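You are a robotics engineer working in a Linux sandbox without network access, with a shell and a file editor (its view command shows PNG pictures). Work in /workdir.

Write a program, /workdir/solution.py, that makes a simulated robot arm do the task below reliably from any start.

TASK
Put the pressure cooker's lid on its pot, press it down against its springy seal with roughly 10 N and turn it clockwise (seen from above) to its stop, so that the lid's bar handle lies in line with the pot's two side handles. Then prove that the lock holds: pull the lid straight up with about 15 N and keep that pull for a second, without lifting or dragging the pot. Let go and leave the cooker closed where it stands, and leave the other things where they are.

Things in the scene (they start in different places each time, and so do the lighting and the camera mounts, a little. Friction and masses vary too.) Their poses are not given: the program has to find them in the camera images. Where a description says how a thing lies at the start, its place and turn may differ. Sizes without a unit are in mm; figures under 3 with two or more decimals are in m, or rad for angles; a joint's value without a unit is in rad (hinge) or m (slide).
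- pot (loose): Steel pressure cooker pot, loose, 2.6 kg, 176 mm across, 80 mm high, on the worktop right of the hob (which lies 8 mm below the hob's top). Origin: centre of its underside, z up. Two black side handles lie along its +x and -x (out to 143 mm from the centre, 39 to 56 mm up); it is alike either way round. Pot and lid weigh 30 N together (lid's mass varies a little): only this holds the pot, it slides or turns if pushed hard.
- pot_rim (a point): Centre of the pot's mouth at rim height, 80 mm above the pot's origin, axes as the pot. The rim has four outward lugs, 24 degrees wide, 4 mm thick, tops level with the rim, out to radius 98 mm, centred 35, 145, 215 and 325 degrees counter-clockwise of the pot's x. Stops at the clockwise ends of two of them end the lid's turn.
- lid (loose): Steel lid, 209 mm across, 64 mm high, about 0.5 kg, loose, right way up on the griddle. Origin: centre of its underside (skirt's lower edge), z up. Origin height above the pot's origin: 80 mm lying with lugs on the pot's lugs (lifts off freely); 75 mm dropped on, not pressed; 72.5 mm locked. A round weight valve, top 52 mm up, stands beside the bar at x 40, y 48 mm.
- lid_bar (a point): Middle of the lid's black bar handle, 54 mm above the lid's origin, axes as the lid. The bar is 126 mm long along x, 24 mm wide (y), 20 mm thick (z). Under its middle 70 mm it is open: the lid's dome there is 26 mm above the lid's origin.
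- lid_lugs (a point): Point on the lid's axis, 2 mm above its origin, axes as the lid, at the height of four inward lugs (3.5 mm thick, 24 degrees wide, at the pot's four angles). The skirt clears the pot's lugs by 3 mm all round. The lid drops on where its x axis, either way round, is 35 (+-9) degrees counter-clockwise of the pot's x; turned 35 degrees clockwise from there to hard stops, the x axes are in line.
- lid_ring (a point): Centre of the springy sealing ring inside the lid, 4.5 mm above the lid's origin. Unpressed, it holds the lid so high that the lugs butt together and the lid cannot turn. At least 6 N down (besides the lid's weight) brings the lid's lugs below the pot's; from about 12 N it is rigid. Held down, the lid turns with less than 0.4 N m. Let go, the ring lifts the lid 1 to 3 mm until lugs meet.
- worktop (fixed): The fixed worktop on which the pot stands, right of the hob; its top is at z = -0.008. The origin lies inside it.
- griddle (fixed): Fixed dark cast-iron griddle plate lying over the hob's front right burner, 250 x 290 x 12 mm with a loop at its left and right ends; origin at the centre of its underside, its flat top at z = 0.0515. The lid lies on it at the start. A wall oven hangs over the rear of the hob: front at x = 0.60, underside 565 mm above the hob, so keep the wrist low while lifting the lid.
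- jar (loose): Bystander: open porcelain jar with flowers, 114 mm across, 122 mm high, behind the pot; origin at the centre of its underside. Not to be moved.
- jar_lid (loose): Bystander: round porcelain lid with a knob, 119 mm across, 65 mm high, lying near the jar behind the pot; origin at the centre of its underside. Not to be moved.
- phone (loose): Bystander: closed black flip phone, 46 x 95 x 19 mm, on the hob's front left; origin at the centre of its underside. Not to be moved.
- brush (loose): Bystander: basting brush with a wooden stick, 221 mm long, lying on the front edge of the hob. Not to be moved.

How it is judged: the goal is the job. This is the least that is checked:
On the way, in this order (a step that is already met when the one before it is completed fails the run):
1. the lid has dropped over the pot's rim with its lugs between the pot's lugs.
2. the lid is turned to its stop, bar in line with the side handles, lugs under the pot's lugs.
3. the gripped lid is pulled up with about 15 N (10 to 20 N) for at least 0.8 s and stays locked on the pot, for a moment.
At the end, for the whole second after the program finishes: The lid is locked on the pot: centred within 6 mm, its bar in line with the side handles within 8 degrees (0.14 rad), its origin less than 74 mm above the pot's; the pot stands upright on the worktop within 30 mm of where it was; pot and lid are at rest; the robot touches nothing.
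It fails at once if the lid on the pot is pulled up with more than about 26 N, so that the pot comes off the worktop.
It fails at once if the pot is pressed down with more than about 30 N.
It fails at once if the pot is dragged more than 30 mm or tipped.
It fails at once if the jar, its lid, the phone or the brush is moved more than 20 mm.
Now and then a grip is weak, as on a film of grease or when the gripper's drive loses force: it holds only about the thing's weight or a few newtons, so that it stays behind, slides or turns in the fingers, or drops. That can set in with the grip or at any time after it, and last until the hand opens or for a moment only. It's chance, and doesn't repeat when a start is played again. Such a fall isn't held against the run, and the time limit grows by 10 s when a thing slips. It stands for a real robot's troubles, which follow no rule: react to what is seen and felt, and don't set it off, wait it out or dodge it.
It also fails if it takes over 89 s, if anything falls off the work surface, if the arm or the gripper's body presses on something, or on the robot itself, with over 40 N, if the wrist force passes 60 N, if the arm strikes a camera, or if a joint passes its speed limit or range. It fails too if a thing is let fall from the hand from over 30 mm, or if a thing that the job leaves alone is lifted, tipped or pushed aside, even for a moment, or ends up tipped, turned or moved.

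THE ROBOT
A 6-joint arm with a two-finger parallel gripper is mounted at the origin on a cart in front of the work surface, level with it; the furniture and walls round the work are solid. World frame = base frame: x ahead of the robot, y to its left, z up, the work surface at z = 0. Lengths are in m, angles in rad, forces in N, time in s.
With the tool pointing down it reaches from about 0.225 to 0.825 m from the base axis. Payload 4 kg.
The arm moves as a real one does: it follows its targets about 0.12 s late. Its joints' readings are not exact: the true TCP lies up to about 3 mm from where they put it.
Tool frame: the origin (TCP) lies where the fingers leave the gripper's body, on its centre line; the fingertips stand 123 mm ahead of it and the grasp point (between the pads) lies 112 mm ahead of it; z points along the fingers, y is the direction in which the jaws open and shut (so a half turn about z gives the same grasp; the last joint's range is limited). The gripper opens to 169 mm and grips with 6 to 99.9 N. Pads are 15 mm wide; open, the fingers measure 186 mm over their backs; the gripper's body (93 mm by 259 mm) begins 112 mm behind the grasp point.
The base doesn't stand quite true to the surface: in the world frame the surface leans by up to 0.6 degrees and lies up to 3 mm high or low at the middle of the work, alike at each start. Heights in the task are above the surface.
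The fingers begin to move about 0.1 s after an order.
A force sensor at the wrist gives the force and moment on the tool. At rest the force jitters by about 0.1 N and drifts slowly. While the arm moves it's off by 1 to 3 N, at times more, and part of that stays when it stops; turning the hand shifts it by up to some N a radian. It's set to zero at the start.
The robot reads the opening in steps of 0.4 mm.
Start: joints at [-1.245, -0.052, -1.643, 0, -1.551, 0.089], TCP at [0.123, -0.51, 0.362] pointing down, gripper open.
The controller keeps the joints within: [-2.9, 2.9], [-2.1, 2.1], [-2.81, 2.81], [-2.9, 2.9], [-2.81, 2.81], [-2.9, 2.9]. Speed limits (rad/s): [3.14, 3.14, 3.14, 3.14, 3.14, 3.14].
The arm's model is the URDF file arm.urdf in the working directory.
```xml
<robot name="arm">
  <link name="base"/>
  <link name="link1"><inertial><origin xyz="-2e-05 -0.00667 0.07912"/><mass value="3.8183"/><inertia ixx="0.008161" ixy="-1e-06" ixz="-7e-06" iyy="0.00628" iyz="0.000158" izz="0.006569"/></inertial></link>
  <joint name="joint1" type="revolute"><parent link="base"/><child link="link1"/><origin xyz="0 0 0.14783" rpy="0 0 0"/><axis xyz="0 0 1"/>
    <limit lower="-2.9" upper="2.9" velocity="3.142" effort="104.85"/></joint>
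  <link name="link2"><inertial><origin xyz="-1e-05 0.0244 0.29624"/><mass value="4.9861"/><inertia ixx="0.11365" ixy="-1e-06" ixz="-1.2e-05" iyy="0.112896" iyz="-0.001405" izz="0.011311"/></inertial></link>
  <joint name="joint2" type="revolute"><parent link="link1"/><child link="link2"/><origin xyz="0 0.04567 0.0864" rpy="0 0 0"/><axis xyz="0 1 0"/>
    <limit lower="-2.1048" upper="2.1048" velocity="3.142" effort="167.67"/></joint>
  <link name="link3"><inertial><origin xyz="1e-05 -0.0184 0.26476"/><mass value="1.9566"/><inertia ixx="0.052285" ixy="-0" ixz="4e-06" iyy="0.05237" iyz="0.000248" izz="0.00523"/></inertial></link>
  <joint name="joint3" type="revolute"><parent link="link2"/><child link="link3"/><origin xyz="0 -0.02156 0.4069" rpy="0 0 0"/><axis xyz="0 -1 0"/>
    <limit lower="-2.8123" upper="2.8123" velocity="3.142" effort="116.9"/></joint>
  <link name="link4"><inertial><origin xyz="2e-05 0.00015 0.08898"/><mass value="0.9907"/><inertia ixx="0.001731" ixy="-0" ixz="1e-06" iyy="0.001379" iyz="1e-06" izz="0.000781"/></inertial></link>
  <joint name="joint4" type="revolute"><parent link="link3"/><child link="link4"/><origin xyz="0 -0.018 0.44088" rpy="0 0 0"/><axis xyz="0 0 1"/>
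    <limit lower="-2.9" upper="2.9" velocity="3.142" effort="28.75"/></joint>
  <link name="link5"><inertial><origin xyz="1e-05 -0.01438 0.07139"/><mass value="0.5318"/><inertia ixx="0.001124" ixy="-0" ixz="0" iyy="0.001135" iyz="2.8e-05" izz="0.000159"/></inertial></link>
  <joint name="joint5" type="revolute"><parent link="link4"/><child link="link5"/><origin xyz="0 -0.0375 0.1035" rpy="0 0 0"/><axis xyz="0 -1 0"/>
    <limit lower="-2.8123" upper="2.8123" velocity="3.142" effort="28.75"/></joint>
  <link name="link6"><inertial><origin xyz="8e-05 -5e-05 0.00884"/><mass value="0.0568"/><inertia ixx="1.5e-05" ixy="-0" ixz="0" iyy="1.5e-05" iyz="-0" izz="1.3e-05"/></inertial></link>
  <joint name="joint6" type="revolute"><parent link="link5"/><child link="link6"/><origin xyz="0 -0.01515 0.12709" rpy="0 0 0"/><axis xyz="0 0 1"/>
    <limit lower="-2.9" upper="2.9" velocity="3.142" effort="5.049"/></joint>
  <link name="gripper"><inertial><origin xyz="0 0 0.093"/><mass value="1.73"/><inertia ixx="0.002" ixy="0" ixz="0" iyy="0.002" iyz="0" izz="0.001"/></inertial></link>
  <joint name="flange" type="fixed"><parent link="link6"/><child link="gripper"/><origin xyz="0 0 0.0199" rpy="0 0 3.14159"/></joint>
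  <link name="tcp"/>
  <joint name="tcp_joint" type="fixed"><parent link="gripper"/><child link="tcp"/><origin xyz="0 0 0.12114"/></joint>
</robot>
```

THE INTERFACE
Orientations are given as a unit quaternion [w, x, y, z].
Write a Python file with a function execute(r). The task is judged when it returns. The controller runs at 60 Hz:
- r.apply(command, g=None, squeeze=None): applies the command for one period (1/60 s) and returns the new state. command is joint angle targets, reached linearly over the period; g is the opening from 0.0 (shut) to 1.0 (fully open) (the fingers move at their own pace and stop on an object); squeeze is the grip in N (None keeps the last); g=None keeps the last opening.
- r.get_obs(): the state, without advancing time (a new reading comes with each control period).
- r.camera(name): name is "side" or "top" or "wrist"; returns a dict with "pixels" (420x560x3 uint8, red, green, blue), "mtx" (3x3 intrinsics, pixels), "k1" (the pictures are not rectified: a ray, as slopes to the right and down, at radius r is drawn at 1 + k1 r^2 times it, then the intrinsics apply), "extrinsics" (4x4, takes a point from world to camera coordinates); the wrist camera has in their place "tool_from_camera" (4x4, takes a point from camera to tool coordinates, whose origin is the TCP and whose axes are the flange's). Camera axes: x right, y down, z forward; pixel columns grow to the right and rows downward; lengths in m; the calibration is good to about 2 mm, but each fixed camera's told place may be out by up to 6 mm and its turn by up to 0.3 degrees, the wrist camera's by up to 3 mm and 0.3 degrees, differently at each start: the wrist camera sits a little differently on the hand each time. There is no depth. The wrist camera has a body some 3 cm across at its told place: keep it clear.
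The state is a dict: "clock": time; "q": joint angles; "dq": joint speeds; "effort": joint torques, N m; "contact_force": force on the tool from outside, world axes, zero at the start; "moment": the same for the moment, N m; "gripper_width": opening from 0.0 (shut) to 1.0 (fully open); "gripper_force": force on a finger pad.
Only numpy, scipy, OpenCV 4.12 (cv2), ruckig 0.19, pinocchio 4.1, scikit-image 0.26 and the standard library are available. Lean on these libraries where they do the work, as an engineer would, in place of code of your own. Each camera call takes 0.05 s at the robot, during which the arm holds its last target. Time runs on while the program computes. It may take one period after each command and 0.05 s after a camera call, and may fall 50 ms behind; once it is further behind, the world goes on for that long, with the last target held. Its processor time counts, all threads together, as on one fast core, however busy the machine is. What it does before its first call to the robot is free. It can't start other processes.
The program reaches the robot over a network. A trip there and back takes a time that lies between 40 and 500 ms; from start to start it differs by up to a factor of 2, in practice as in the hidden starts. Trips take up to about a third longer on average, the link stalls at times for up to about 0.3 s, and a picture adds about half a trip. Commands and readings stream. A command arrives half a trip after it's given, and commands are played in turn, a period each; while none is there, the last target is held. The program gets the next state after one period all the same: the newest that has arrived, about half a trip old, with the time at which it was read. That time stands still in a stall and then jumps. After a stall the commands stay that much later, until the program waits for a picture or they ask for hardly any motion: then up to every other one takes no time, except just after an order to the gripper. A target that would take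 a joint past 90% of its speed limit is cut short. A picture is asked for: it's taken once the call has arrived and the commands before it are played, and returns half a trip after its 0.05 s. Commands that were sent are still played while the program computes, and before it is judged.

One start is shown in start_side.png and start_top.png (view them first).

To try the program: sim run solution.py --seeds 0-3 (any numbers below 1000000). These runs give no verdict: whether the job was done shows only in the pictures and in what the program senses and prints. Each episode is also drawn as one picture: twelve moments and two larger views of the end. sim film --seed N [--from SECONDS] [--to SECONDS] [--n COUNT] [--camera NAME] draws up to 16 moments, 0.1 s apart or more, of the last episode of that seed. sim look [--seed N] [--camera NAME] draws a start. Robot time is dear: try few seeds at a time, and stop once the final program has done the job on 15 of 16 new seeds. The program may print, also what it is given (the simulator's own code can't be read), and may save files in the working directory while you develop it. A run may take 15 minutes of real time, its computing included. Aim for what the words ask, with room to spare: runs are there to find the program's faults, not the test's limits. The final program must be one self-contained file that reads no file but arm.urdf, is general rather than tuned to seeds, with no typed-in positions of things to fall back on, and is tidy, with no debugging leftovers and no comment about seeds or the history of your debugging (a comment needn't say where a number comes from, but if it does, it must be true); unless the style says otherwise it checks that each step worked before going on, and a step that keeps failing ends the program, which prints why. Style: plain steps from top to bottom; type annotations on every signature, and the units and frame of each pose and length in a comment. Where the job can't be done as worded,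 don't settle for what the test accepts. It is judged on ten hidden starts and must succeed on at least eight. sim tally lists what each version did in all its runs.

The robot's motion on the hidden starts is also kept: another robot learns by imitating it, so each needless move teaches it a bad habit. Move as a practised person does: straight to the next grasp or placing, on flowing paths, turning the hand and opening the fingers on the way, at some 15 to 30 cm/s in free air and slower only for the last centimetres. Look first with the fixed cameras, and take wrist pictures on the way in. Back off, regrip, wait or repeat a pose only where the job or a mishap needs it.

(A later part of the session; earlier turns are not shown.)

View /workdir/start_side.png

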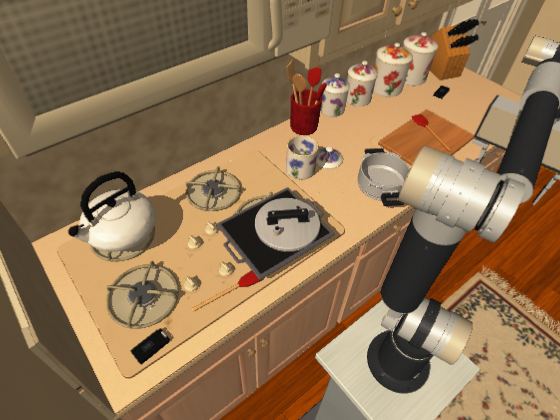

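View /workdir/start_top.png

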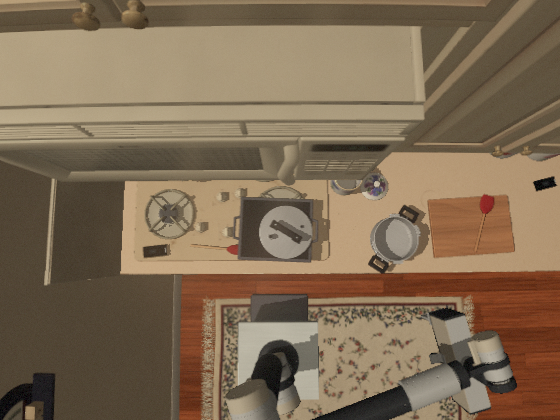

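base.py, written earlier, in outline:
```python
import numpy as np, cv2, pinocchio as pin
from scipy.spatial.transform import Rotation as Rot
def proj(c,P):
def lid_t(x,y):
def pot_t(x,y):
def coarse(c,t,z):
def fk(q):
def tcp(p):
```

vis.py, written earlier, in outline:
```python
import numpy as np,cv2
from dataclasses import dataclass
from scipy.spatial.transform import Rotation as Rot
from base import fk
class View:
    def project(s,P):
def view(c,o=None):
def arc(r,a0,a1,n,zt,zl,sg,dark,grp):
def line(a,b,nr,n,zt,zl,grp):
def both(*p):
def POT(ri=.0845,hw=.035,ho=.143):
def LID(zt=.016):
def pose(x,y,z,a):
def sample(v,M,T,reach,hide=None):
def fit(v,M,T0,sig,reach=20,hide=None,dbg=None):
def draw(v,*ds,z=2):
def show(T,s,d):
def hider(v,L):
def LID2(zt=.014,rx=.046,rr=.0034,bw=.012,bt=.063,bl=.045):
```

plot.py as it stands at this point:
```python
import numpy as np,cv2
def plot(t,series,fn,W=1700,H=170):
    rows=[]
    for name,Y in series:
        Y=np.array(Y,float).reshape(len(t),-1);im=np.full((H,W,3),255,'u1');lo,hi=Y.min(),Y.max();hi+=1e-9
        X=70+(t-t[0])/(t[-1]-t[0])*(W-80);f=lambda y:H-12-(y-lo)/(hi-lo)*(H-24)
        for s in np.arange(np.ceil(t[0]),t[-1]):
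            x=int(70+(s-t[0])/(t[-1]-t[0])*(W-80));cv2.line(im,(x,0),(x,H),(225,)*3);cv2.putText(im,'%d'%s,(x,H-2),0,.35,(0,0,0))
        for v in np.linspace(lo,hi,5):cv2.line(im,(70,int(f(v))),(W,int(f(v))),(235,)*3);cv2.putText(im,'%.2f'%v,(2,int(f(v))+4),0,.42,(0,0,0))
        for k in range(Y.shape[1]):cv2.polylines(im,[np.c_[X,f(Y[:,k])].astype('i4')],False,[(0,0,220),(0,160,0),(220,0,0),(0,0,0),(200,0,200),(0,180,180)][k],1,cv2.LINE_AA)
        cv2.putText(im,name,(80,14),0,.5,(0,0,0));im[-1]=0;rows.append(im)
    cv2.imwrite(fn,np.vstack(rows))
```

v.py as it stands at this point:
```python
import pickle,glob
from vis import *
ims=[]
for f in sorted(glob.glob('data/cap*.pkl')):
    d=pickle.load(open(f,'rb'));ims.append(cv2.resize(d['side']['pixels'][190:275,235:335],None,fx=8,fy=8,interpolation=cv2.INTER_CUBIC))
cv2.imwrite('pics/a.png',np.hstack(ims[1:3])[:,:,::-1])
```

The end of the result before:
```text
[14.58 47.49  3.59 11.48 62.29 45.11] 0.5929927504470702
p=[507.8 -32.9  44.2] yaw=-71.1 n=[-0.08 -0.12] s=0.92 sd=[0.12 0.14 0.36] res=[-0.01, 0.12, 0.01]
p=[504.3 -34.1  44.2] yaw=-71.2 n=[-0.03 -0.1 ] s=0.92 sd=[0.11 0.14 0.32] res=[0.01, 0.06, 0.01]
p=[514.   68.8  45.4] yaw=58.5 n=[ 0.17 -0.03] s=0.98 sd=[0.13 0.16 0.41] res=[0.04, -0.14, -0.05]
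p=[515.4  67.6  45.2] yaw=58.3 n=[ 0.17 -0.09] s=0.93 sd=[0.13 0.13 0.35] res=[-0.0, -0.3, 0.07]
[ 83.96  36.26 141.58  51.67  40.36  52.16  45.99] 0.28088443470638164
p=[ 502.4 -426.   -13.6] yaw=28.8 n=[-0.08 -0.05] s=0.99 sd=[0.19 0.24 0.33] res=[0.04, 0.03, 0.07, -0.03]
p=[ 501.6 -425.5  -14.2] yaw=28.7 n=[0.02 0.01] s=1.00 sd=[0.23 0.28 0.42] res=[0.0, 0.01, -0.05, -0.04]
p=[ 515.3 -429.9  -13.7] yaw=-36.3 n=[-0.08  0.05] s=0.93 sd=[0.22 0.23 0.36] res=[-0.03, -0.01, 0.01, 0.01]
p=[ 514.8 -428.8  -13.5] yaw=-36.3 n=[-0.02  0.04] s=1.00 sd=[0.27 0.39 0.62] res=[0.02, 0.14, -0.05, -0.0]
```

```bash
cd /workdir; cat > ex2.py <<'E'
import pickle,time,sys
sys.path.insert(0,'.')
from base import *
from vis import *
LM=LID2(.0145,.0475,.0035,.0118,.062,.045);PM=POT2(.084,.036,.1416,.052,.041,.052,.046)
def execute(r):
    log=[];pics=[]
    o=r.get_obs();S={'q':o['q'].copy()}
    top=r.camera('top');pics.append(('top',top,o))
    lid=coarse(top,lid_t,.11)[0];pot=coarse(top,pot_t,.045)[0];print(lid,pot)
    assert lid[0]>.4
    T=fk(o['q']);S['p']=np.r_[T[:3,3]-[0,0,.112],np.arctan2(T[1,0],T[0,0])]
    def step(p,g=None,sq=None):
        S['p']=p;S['q']=ik(tcp(p),S['q']);o=r.apply(S['q'],g,sq);log.append((p,S['q'],o));return o
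    def move(p,T,g=None,sq=None):
        a=S['p'];p=np.array(p);n=int(T*60)
        for i in range(1,n+1):
            s=i/n;s=s**3*(10-15*s+6*s*s);o=step(a+(p-a)*s,g,sq)
        return o
    def pic():
        move(S['p'],.3);c=r.camera('wrist');o=r.get_obs();pics.append(('wrist',c,o));return view(c,o),fk(o['q'])
    def yaw(T,near):
        a=np.arctan2(T[1,0],T[0,0]);return near+(a-near+np.pi/2)%np.pi-np.pi/2
    SG=[.02,.02,.02,.005,.005,.1]
    ly=lid[2]-np.pi*(lid[2]>0);py=pot[2]+np.radians(35)-np.pi*(pot[2]>-.35)
    move([lid[0]-.01,lid[1],.15,ly],2.8,.35);v,H=pic()
    L,s=fit(v,LM,pose(lid[0],lid[1],.048,ly),SG);ly=yaw(L,ly);print(L[:3,3],s)
    move([*L[:2,3],L[2,3]+.049,ly],1);move(S['p'],.7,0,70)
    G=np.linalg.inv(tcp(S['p']))@L
    move(S['p']+[-.01,0,.05,0],.7)
    move([pot[0]-.03,pot[1]+.1,.145,py],2.2);v,H=pic()
    L,s=fit(v,LM,H@G,SG,8);G=np.linalg.inv(H)@L
    P,s2=fit(v,PM,pose(pot[0],pot[1],-.012,pot[2]),SG,20,hider(v,L));print(G[:3,3],s,P[:3,3],s2)
    py=yaw(P,py-np.radians(35))+np.radians(35)
    def at(z,a):
        T=tcp(np.array([0,0,0,a]))@G;return np.r_[P[:3,3]+P[:3,2]*.08-[0,0,.08]+[0,0,z]-T[:3,3],a]
    move(at(.1,py),1);move(at(.088,py),.5);move(S['p'],.5)
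    F0=np.mean([l[2]['contact_force'] for l in log[-10:]],0)+[0,0,4.9];M0=log[-1][2]['moment'];z=.088;Z=[]
    f=lambda:log[-1][2]['contact_force'][2]-F0[2]
    while f()<9 and z>.06:
        z-=.003/60;step(at(z,py))
    move(S['p'],1.);print('pressed',z,f())
    a=py
    while abs(log[-1][2]['moment'][2]-M0[2])<.7 and a>py-.72 and f()<22:
        a-=(.25 if a>py-.5 else .06)/60;step(at(z,a))
    move(S['p'],1);print('turned',np.degrees(py-a))
    while f()>-13 and z<.085:
        z+=.0015/60;step(at(z,a))
    move(S['p'],1.5);print('pulled',z,f())
    while f()<-2 and z>.06:
        z-=.002/60;step(at(z,a))
    move(S['p'],.6,.35);move(S['p']+[0,0,.06,0],.8);pic()
    pickle.dump(dict(log=log,pics=pics,lid=lid,pot=pot,P=P,G=G,F0=F0,M0=M0),open(f'data/ex2_{lid[1]:.3f}.pkl','wb'))
E
sim run ex2.py --seeds 0-1
cat > v.py <<'E'
import pickle,glob
from base import *;from plot import plot
for k,f in enumerate(sorted(glob.glob('data/ex2*.pkl'))):
    d=pickle.load(open(f,'rb'))
    L=[l for l in d['log'] if l[2]['clock']>10.5][:-80];t=np.array([l[2]['clock'] for l in L]);G=lambda n:np.array([l[2][n] for l in L])
    P=np.array([l[0] for l in L]);H=[fk(q) for q in G('q')];M=np.array([(h@[0,0,.112,1])[:3] for h in H]);Z=np.array([(h@d['G'])[2,3]-d['P'][2,3] for h in H])
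    Y=np.unwrap([np.arctan2(h[1,0],h[0,0]) for h in H])
    plot(t,[('lid z',np.c_[Z,Z+P[:,2]-M[:,2]].clip(0,.088)*1e3),('yaw',np.degrees(np.c_[Y,P[:,3]])),('err mm',(M-P[:,:3]).clip(-.003,.003)*1e3),('F',G('contact_force')-d['F0']),('Mxy',(G('moment')-d['M0'])[:,:2]),('Mz',(G('moment')-d['M0'])[:,2]),('w',G('gripper_width').clip(0,.16)*169)],f'pics/p{k}.png',H=200)
E
python3 v.py
```

View /workdir/pics/p0.png

View /workdir/pics/p1.png

```text
seed 0: ran (39.28 s, 0.46 s of it while the program computed)
  peaks (forces smoothed over 0.04 s; joint_speed as a share of its limit): {'wrist_N': 30.65, 'joint_speed': 0.77}
  printed:
    [0.516      0.064      1.04719755] [ 0.516      -0.428      -0.62831853]
    [0.51398263 0.06860843 0.04542451] 0.9727891156462585
    [-0.00160597  0.00188919  0.16742086] 0.7111111111111111 [ 0.51087163 -0.43285927 -0.01464916] 0.9137931034482759
    pressed 0.06720000000000229 9.992864752842399
    turned 41.26251054600476
    pulled 0.07440000000000149 -30.437329491270667
seed 1: ran (39.04 s, 0.42 s of it while the program computed)
  peaks (forces smoothed over 0.04 s; joint_speed as a share of its limit): {'wrist_N': 31.11, 'joint_speed': 0.32}
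  printed:
    [ 0.5        -0.024      -1.25663706] [ 0.496      -0.416       0.52359878]
    [ 0.50775572 -0.03296605  0.04422228] 0.9597701149425287
    [-1.29632119e-04 -6.38315070e-04  1.61567181e-01] 0.8656716417910447 [ 0.50166265 -0.42564043 -0.0139477 ] 1.0
    pressed 0.06660000000000235 9.979817723357783
    turned 41.25296124941931
    pulled 0.07415000000000152 -30.414614097683685
seed 0 drawn, picture: /workdir/pics/film_8_0.png
seed 1 drawn, picture: /workdir/pics/film_8_1.png
2 run
```

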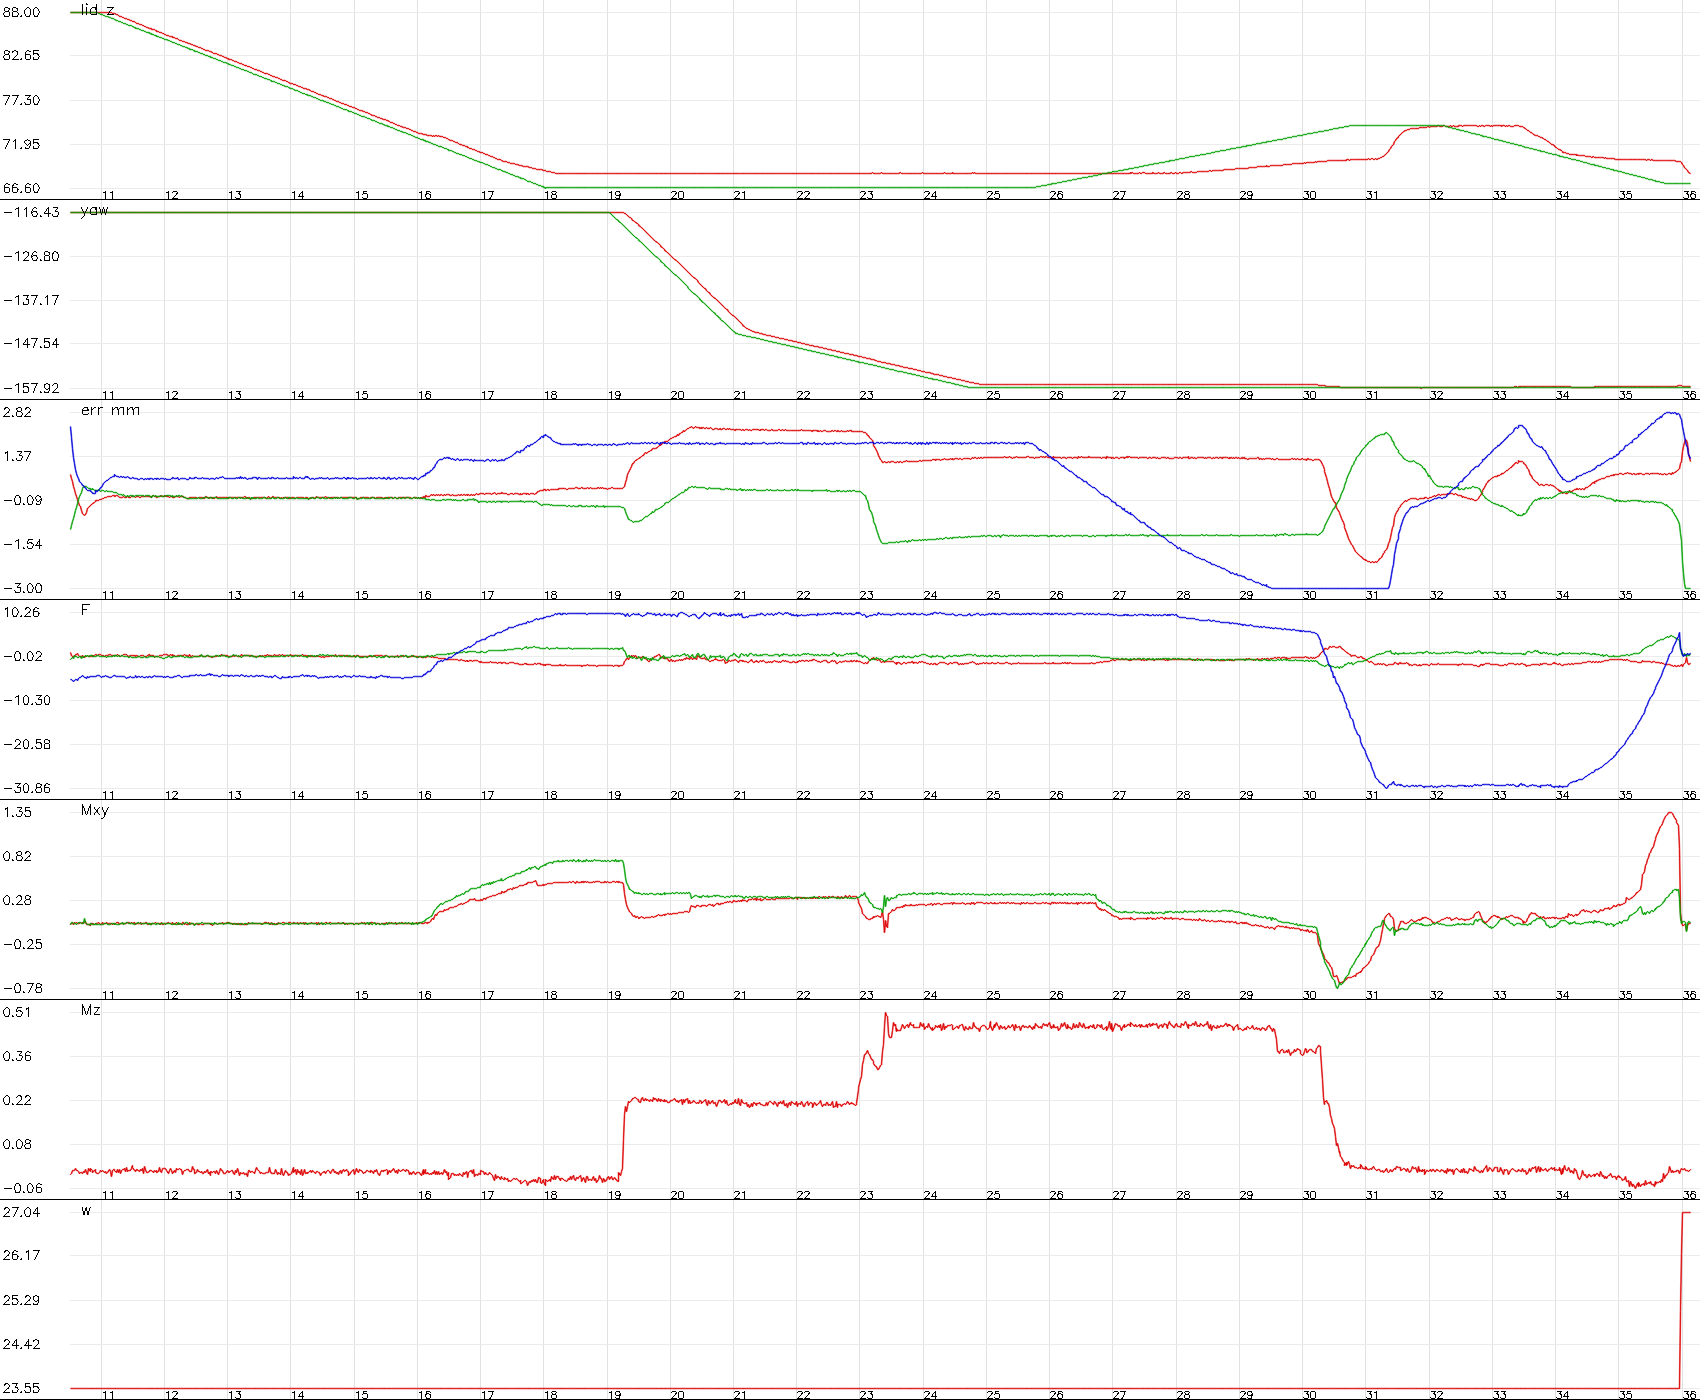

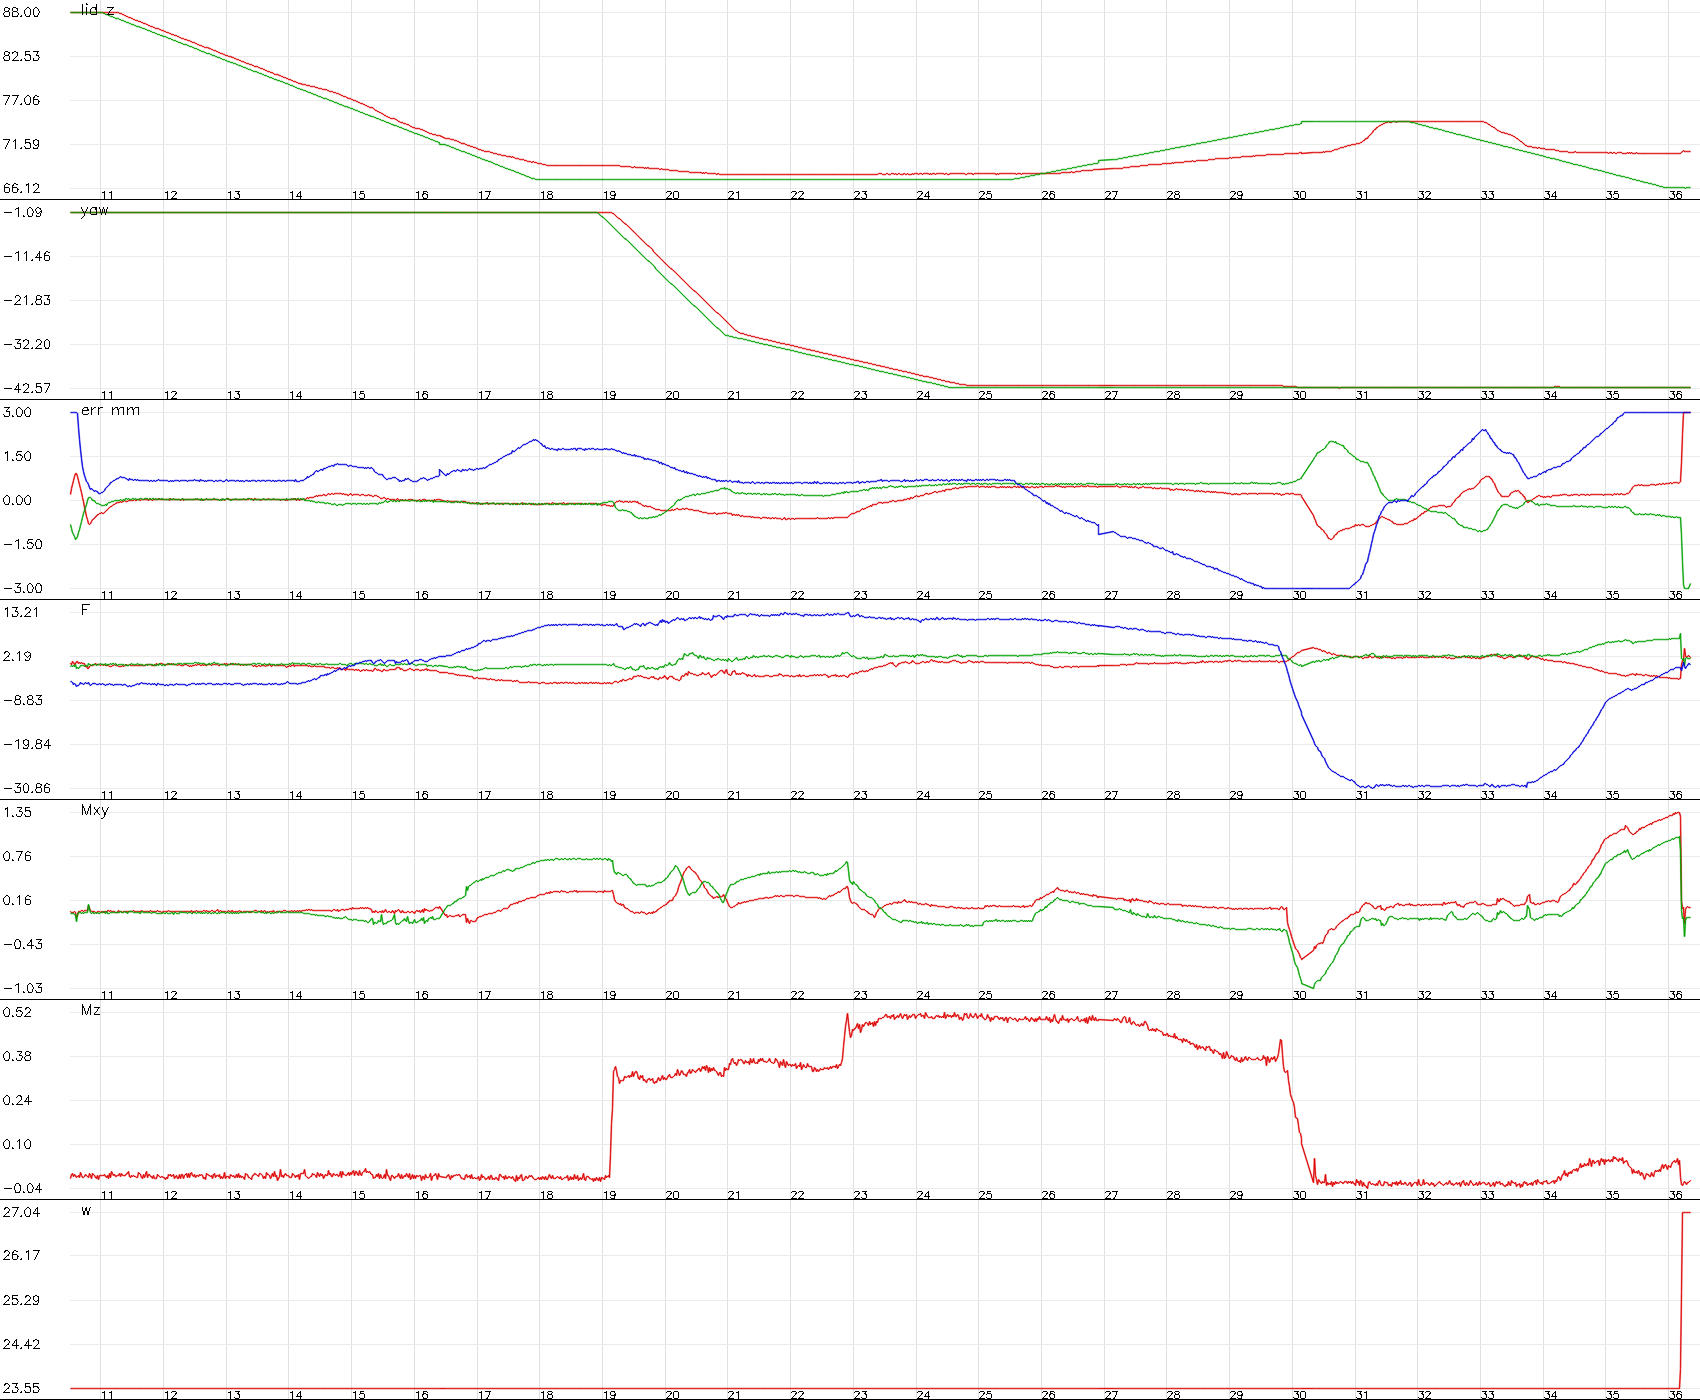

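```bash
cd /workdir; cat > v.py <<'E'
import pickle,glob
from base import *;from plot import plot
for k,f in enumerate(sorted(glob.glob('data/ex2*.pkl'))):
    d=pickle.load(open(f,'rb'))
    L=[l for l in d['log'] if l[2]['clock']>12][:-80];t=np.array([l[2]['clock'] for l in L]);G=lambda n:np.array([l[2][n] for l in L])
    Q=G('q');C=np.array([l[1] for l in L]);C=np.vstack([C[:1]]*12+[C[:-12]]);E=G('effort')-np.array([pin.computeGeneralizedGravity(model,data,q).copy() for q in Q])
    J=[pin.computeFrameJacobian(model,data,q,fid,pin.LOCAL_WORLD_ALIGNED).copy() for q in Q]
    print(J[0].round(3))
    S=[('F',G('contact_force')-d['F0'])]
    for j in(1,2,4):S+=[(f'q{j+1} cmd(red), meas mrad',(np.c_[C[:,j],Q[:,j]]-Q[-1,j]).clip(-.02,.02)*1e3),(f'effort{j+1}, ext',np.c_[E[:,j],[-(a[:3,j]@(b-d['F0'])) for a,b in zip(J,G('contact_force'))]])]
    S+=[('err 1,4,6',(C-Q)[:,[0,3,5]].clip(-.012,.012)*1e3),('eff 1,4,6',E[:,[0,3,5]])]
    plot(t,S,f'pics/p{k}.png',H=180)
E
python3 v.py
```

View /workdir/pics/p0.png

View /workdir/pics/p1.png

```text
[[ 0.425 -0.001  0.313  0.145  0.216 -0.   ]
 [ 0.501  0.001 -0.23   0.218 -0.159 -0.   ]
 [-0.    -0.656  0.531 -0.051 -0.    -0.   ]
 [ 0.     0.592 -0.592  0.786 -0.592  0.   ]
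 [ 0.     0.806 -0.806 -0.577 -0.806  0.   ]
 [ 1.     0.    -0.    -0.221 -0.    -1.   ]]
[[ 0.431  0.003  0.307  0.146  0.217 -0.   ]
 [ 0.513 -0.002 -0.224  0.218 -0.158  0.   ]
 [-0.    -0.668  0.533 -0.052  0.    -0.   ]
 [ 0.     0.589 -0.589  0.791 -0.589  0.   ]
 [ 0.     0.808 -0.808 -0.576 -0.808  0.   ]
 [ 1.     0.    -0.    -0.205 -0.    -1.   ]]
```

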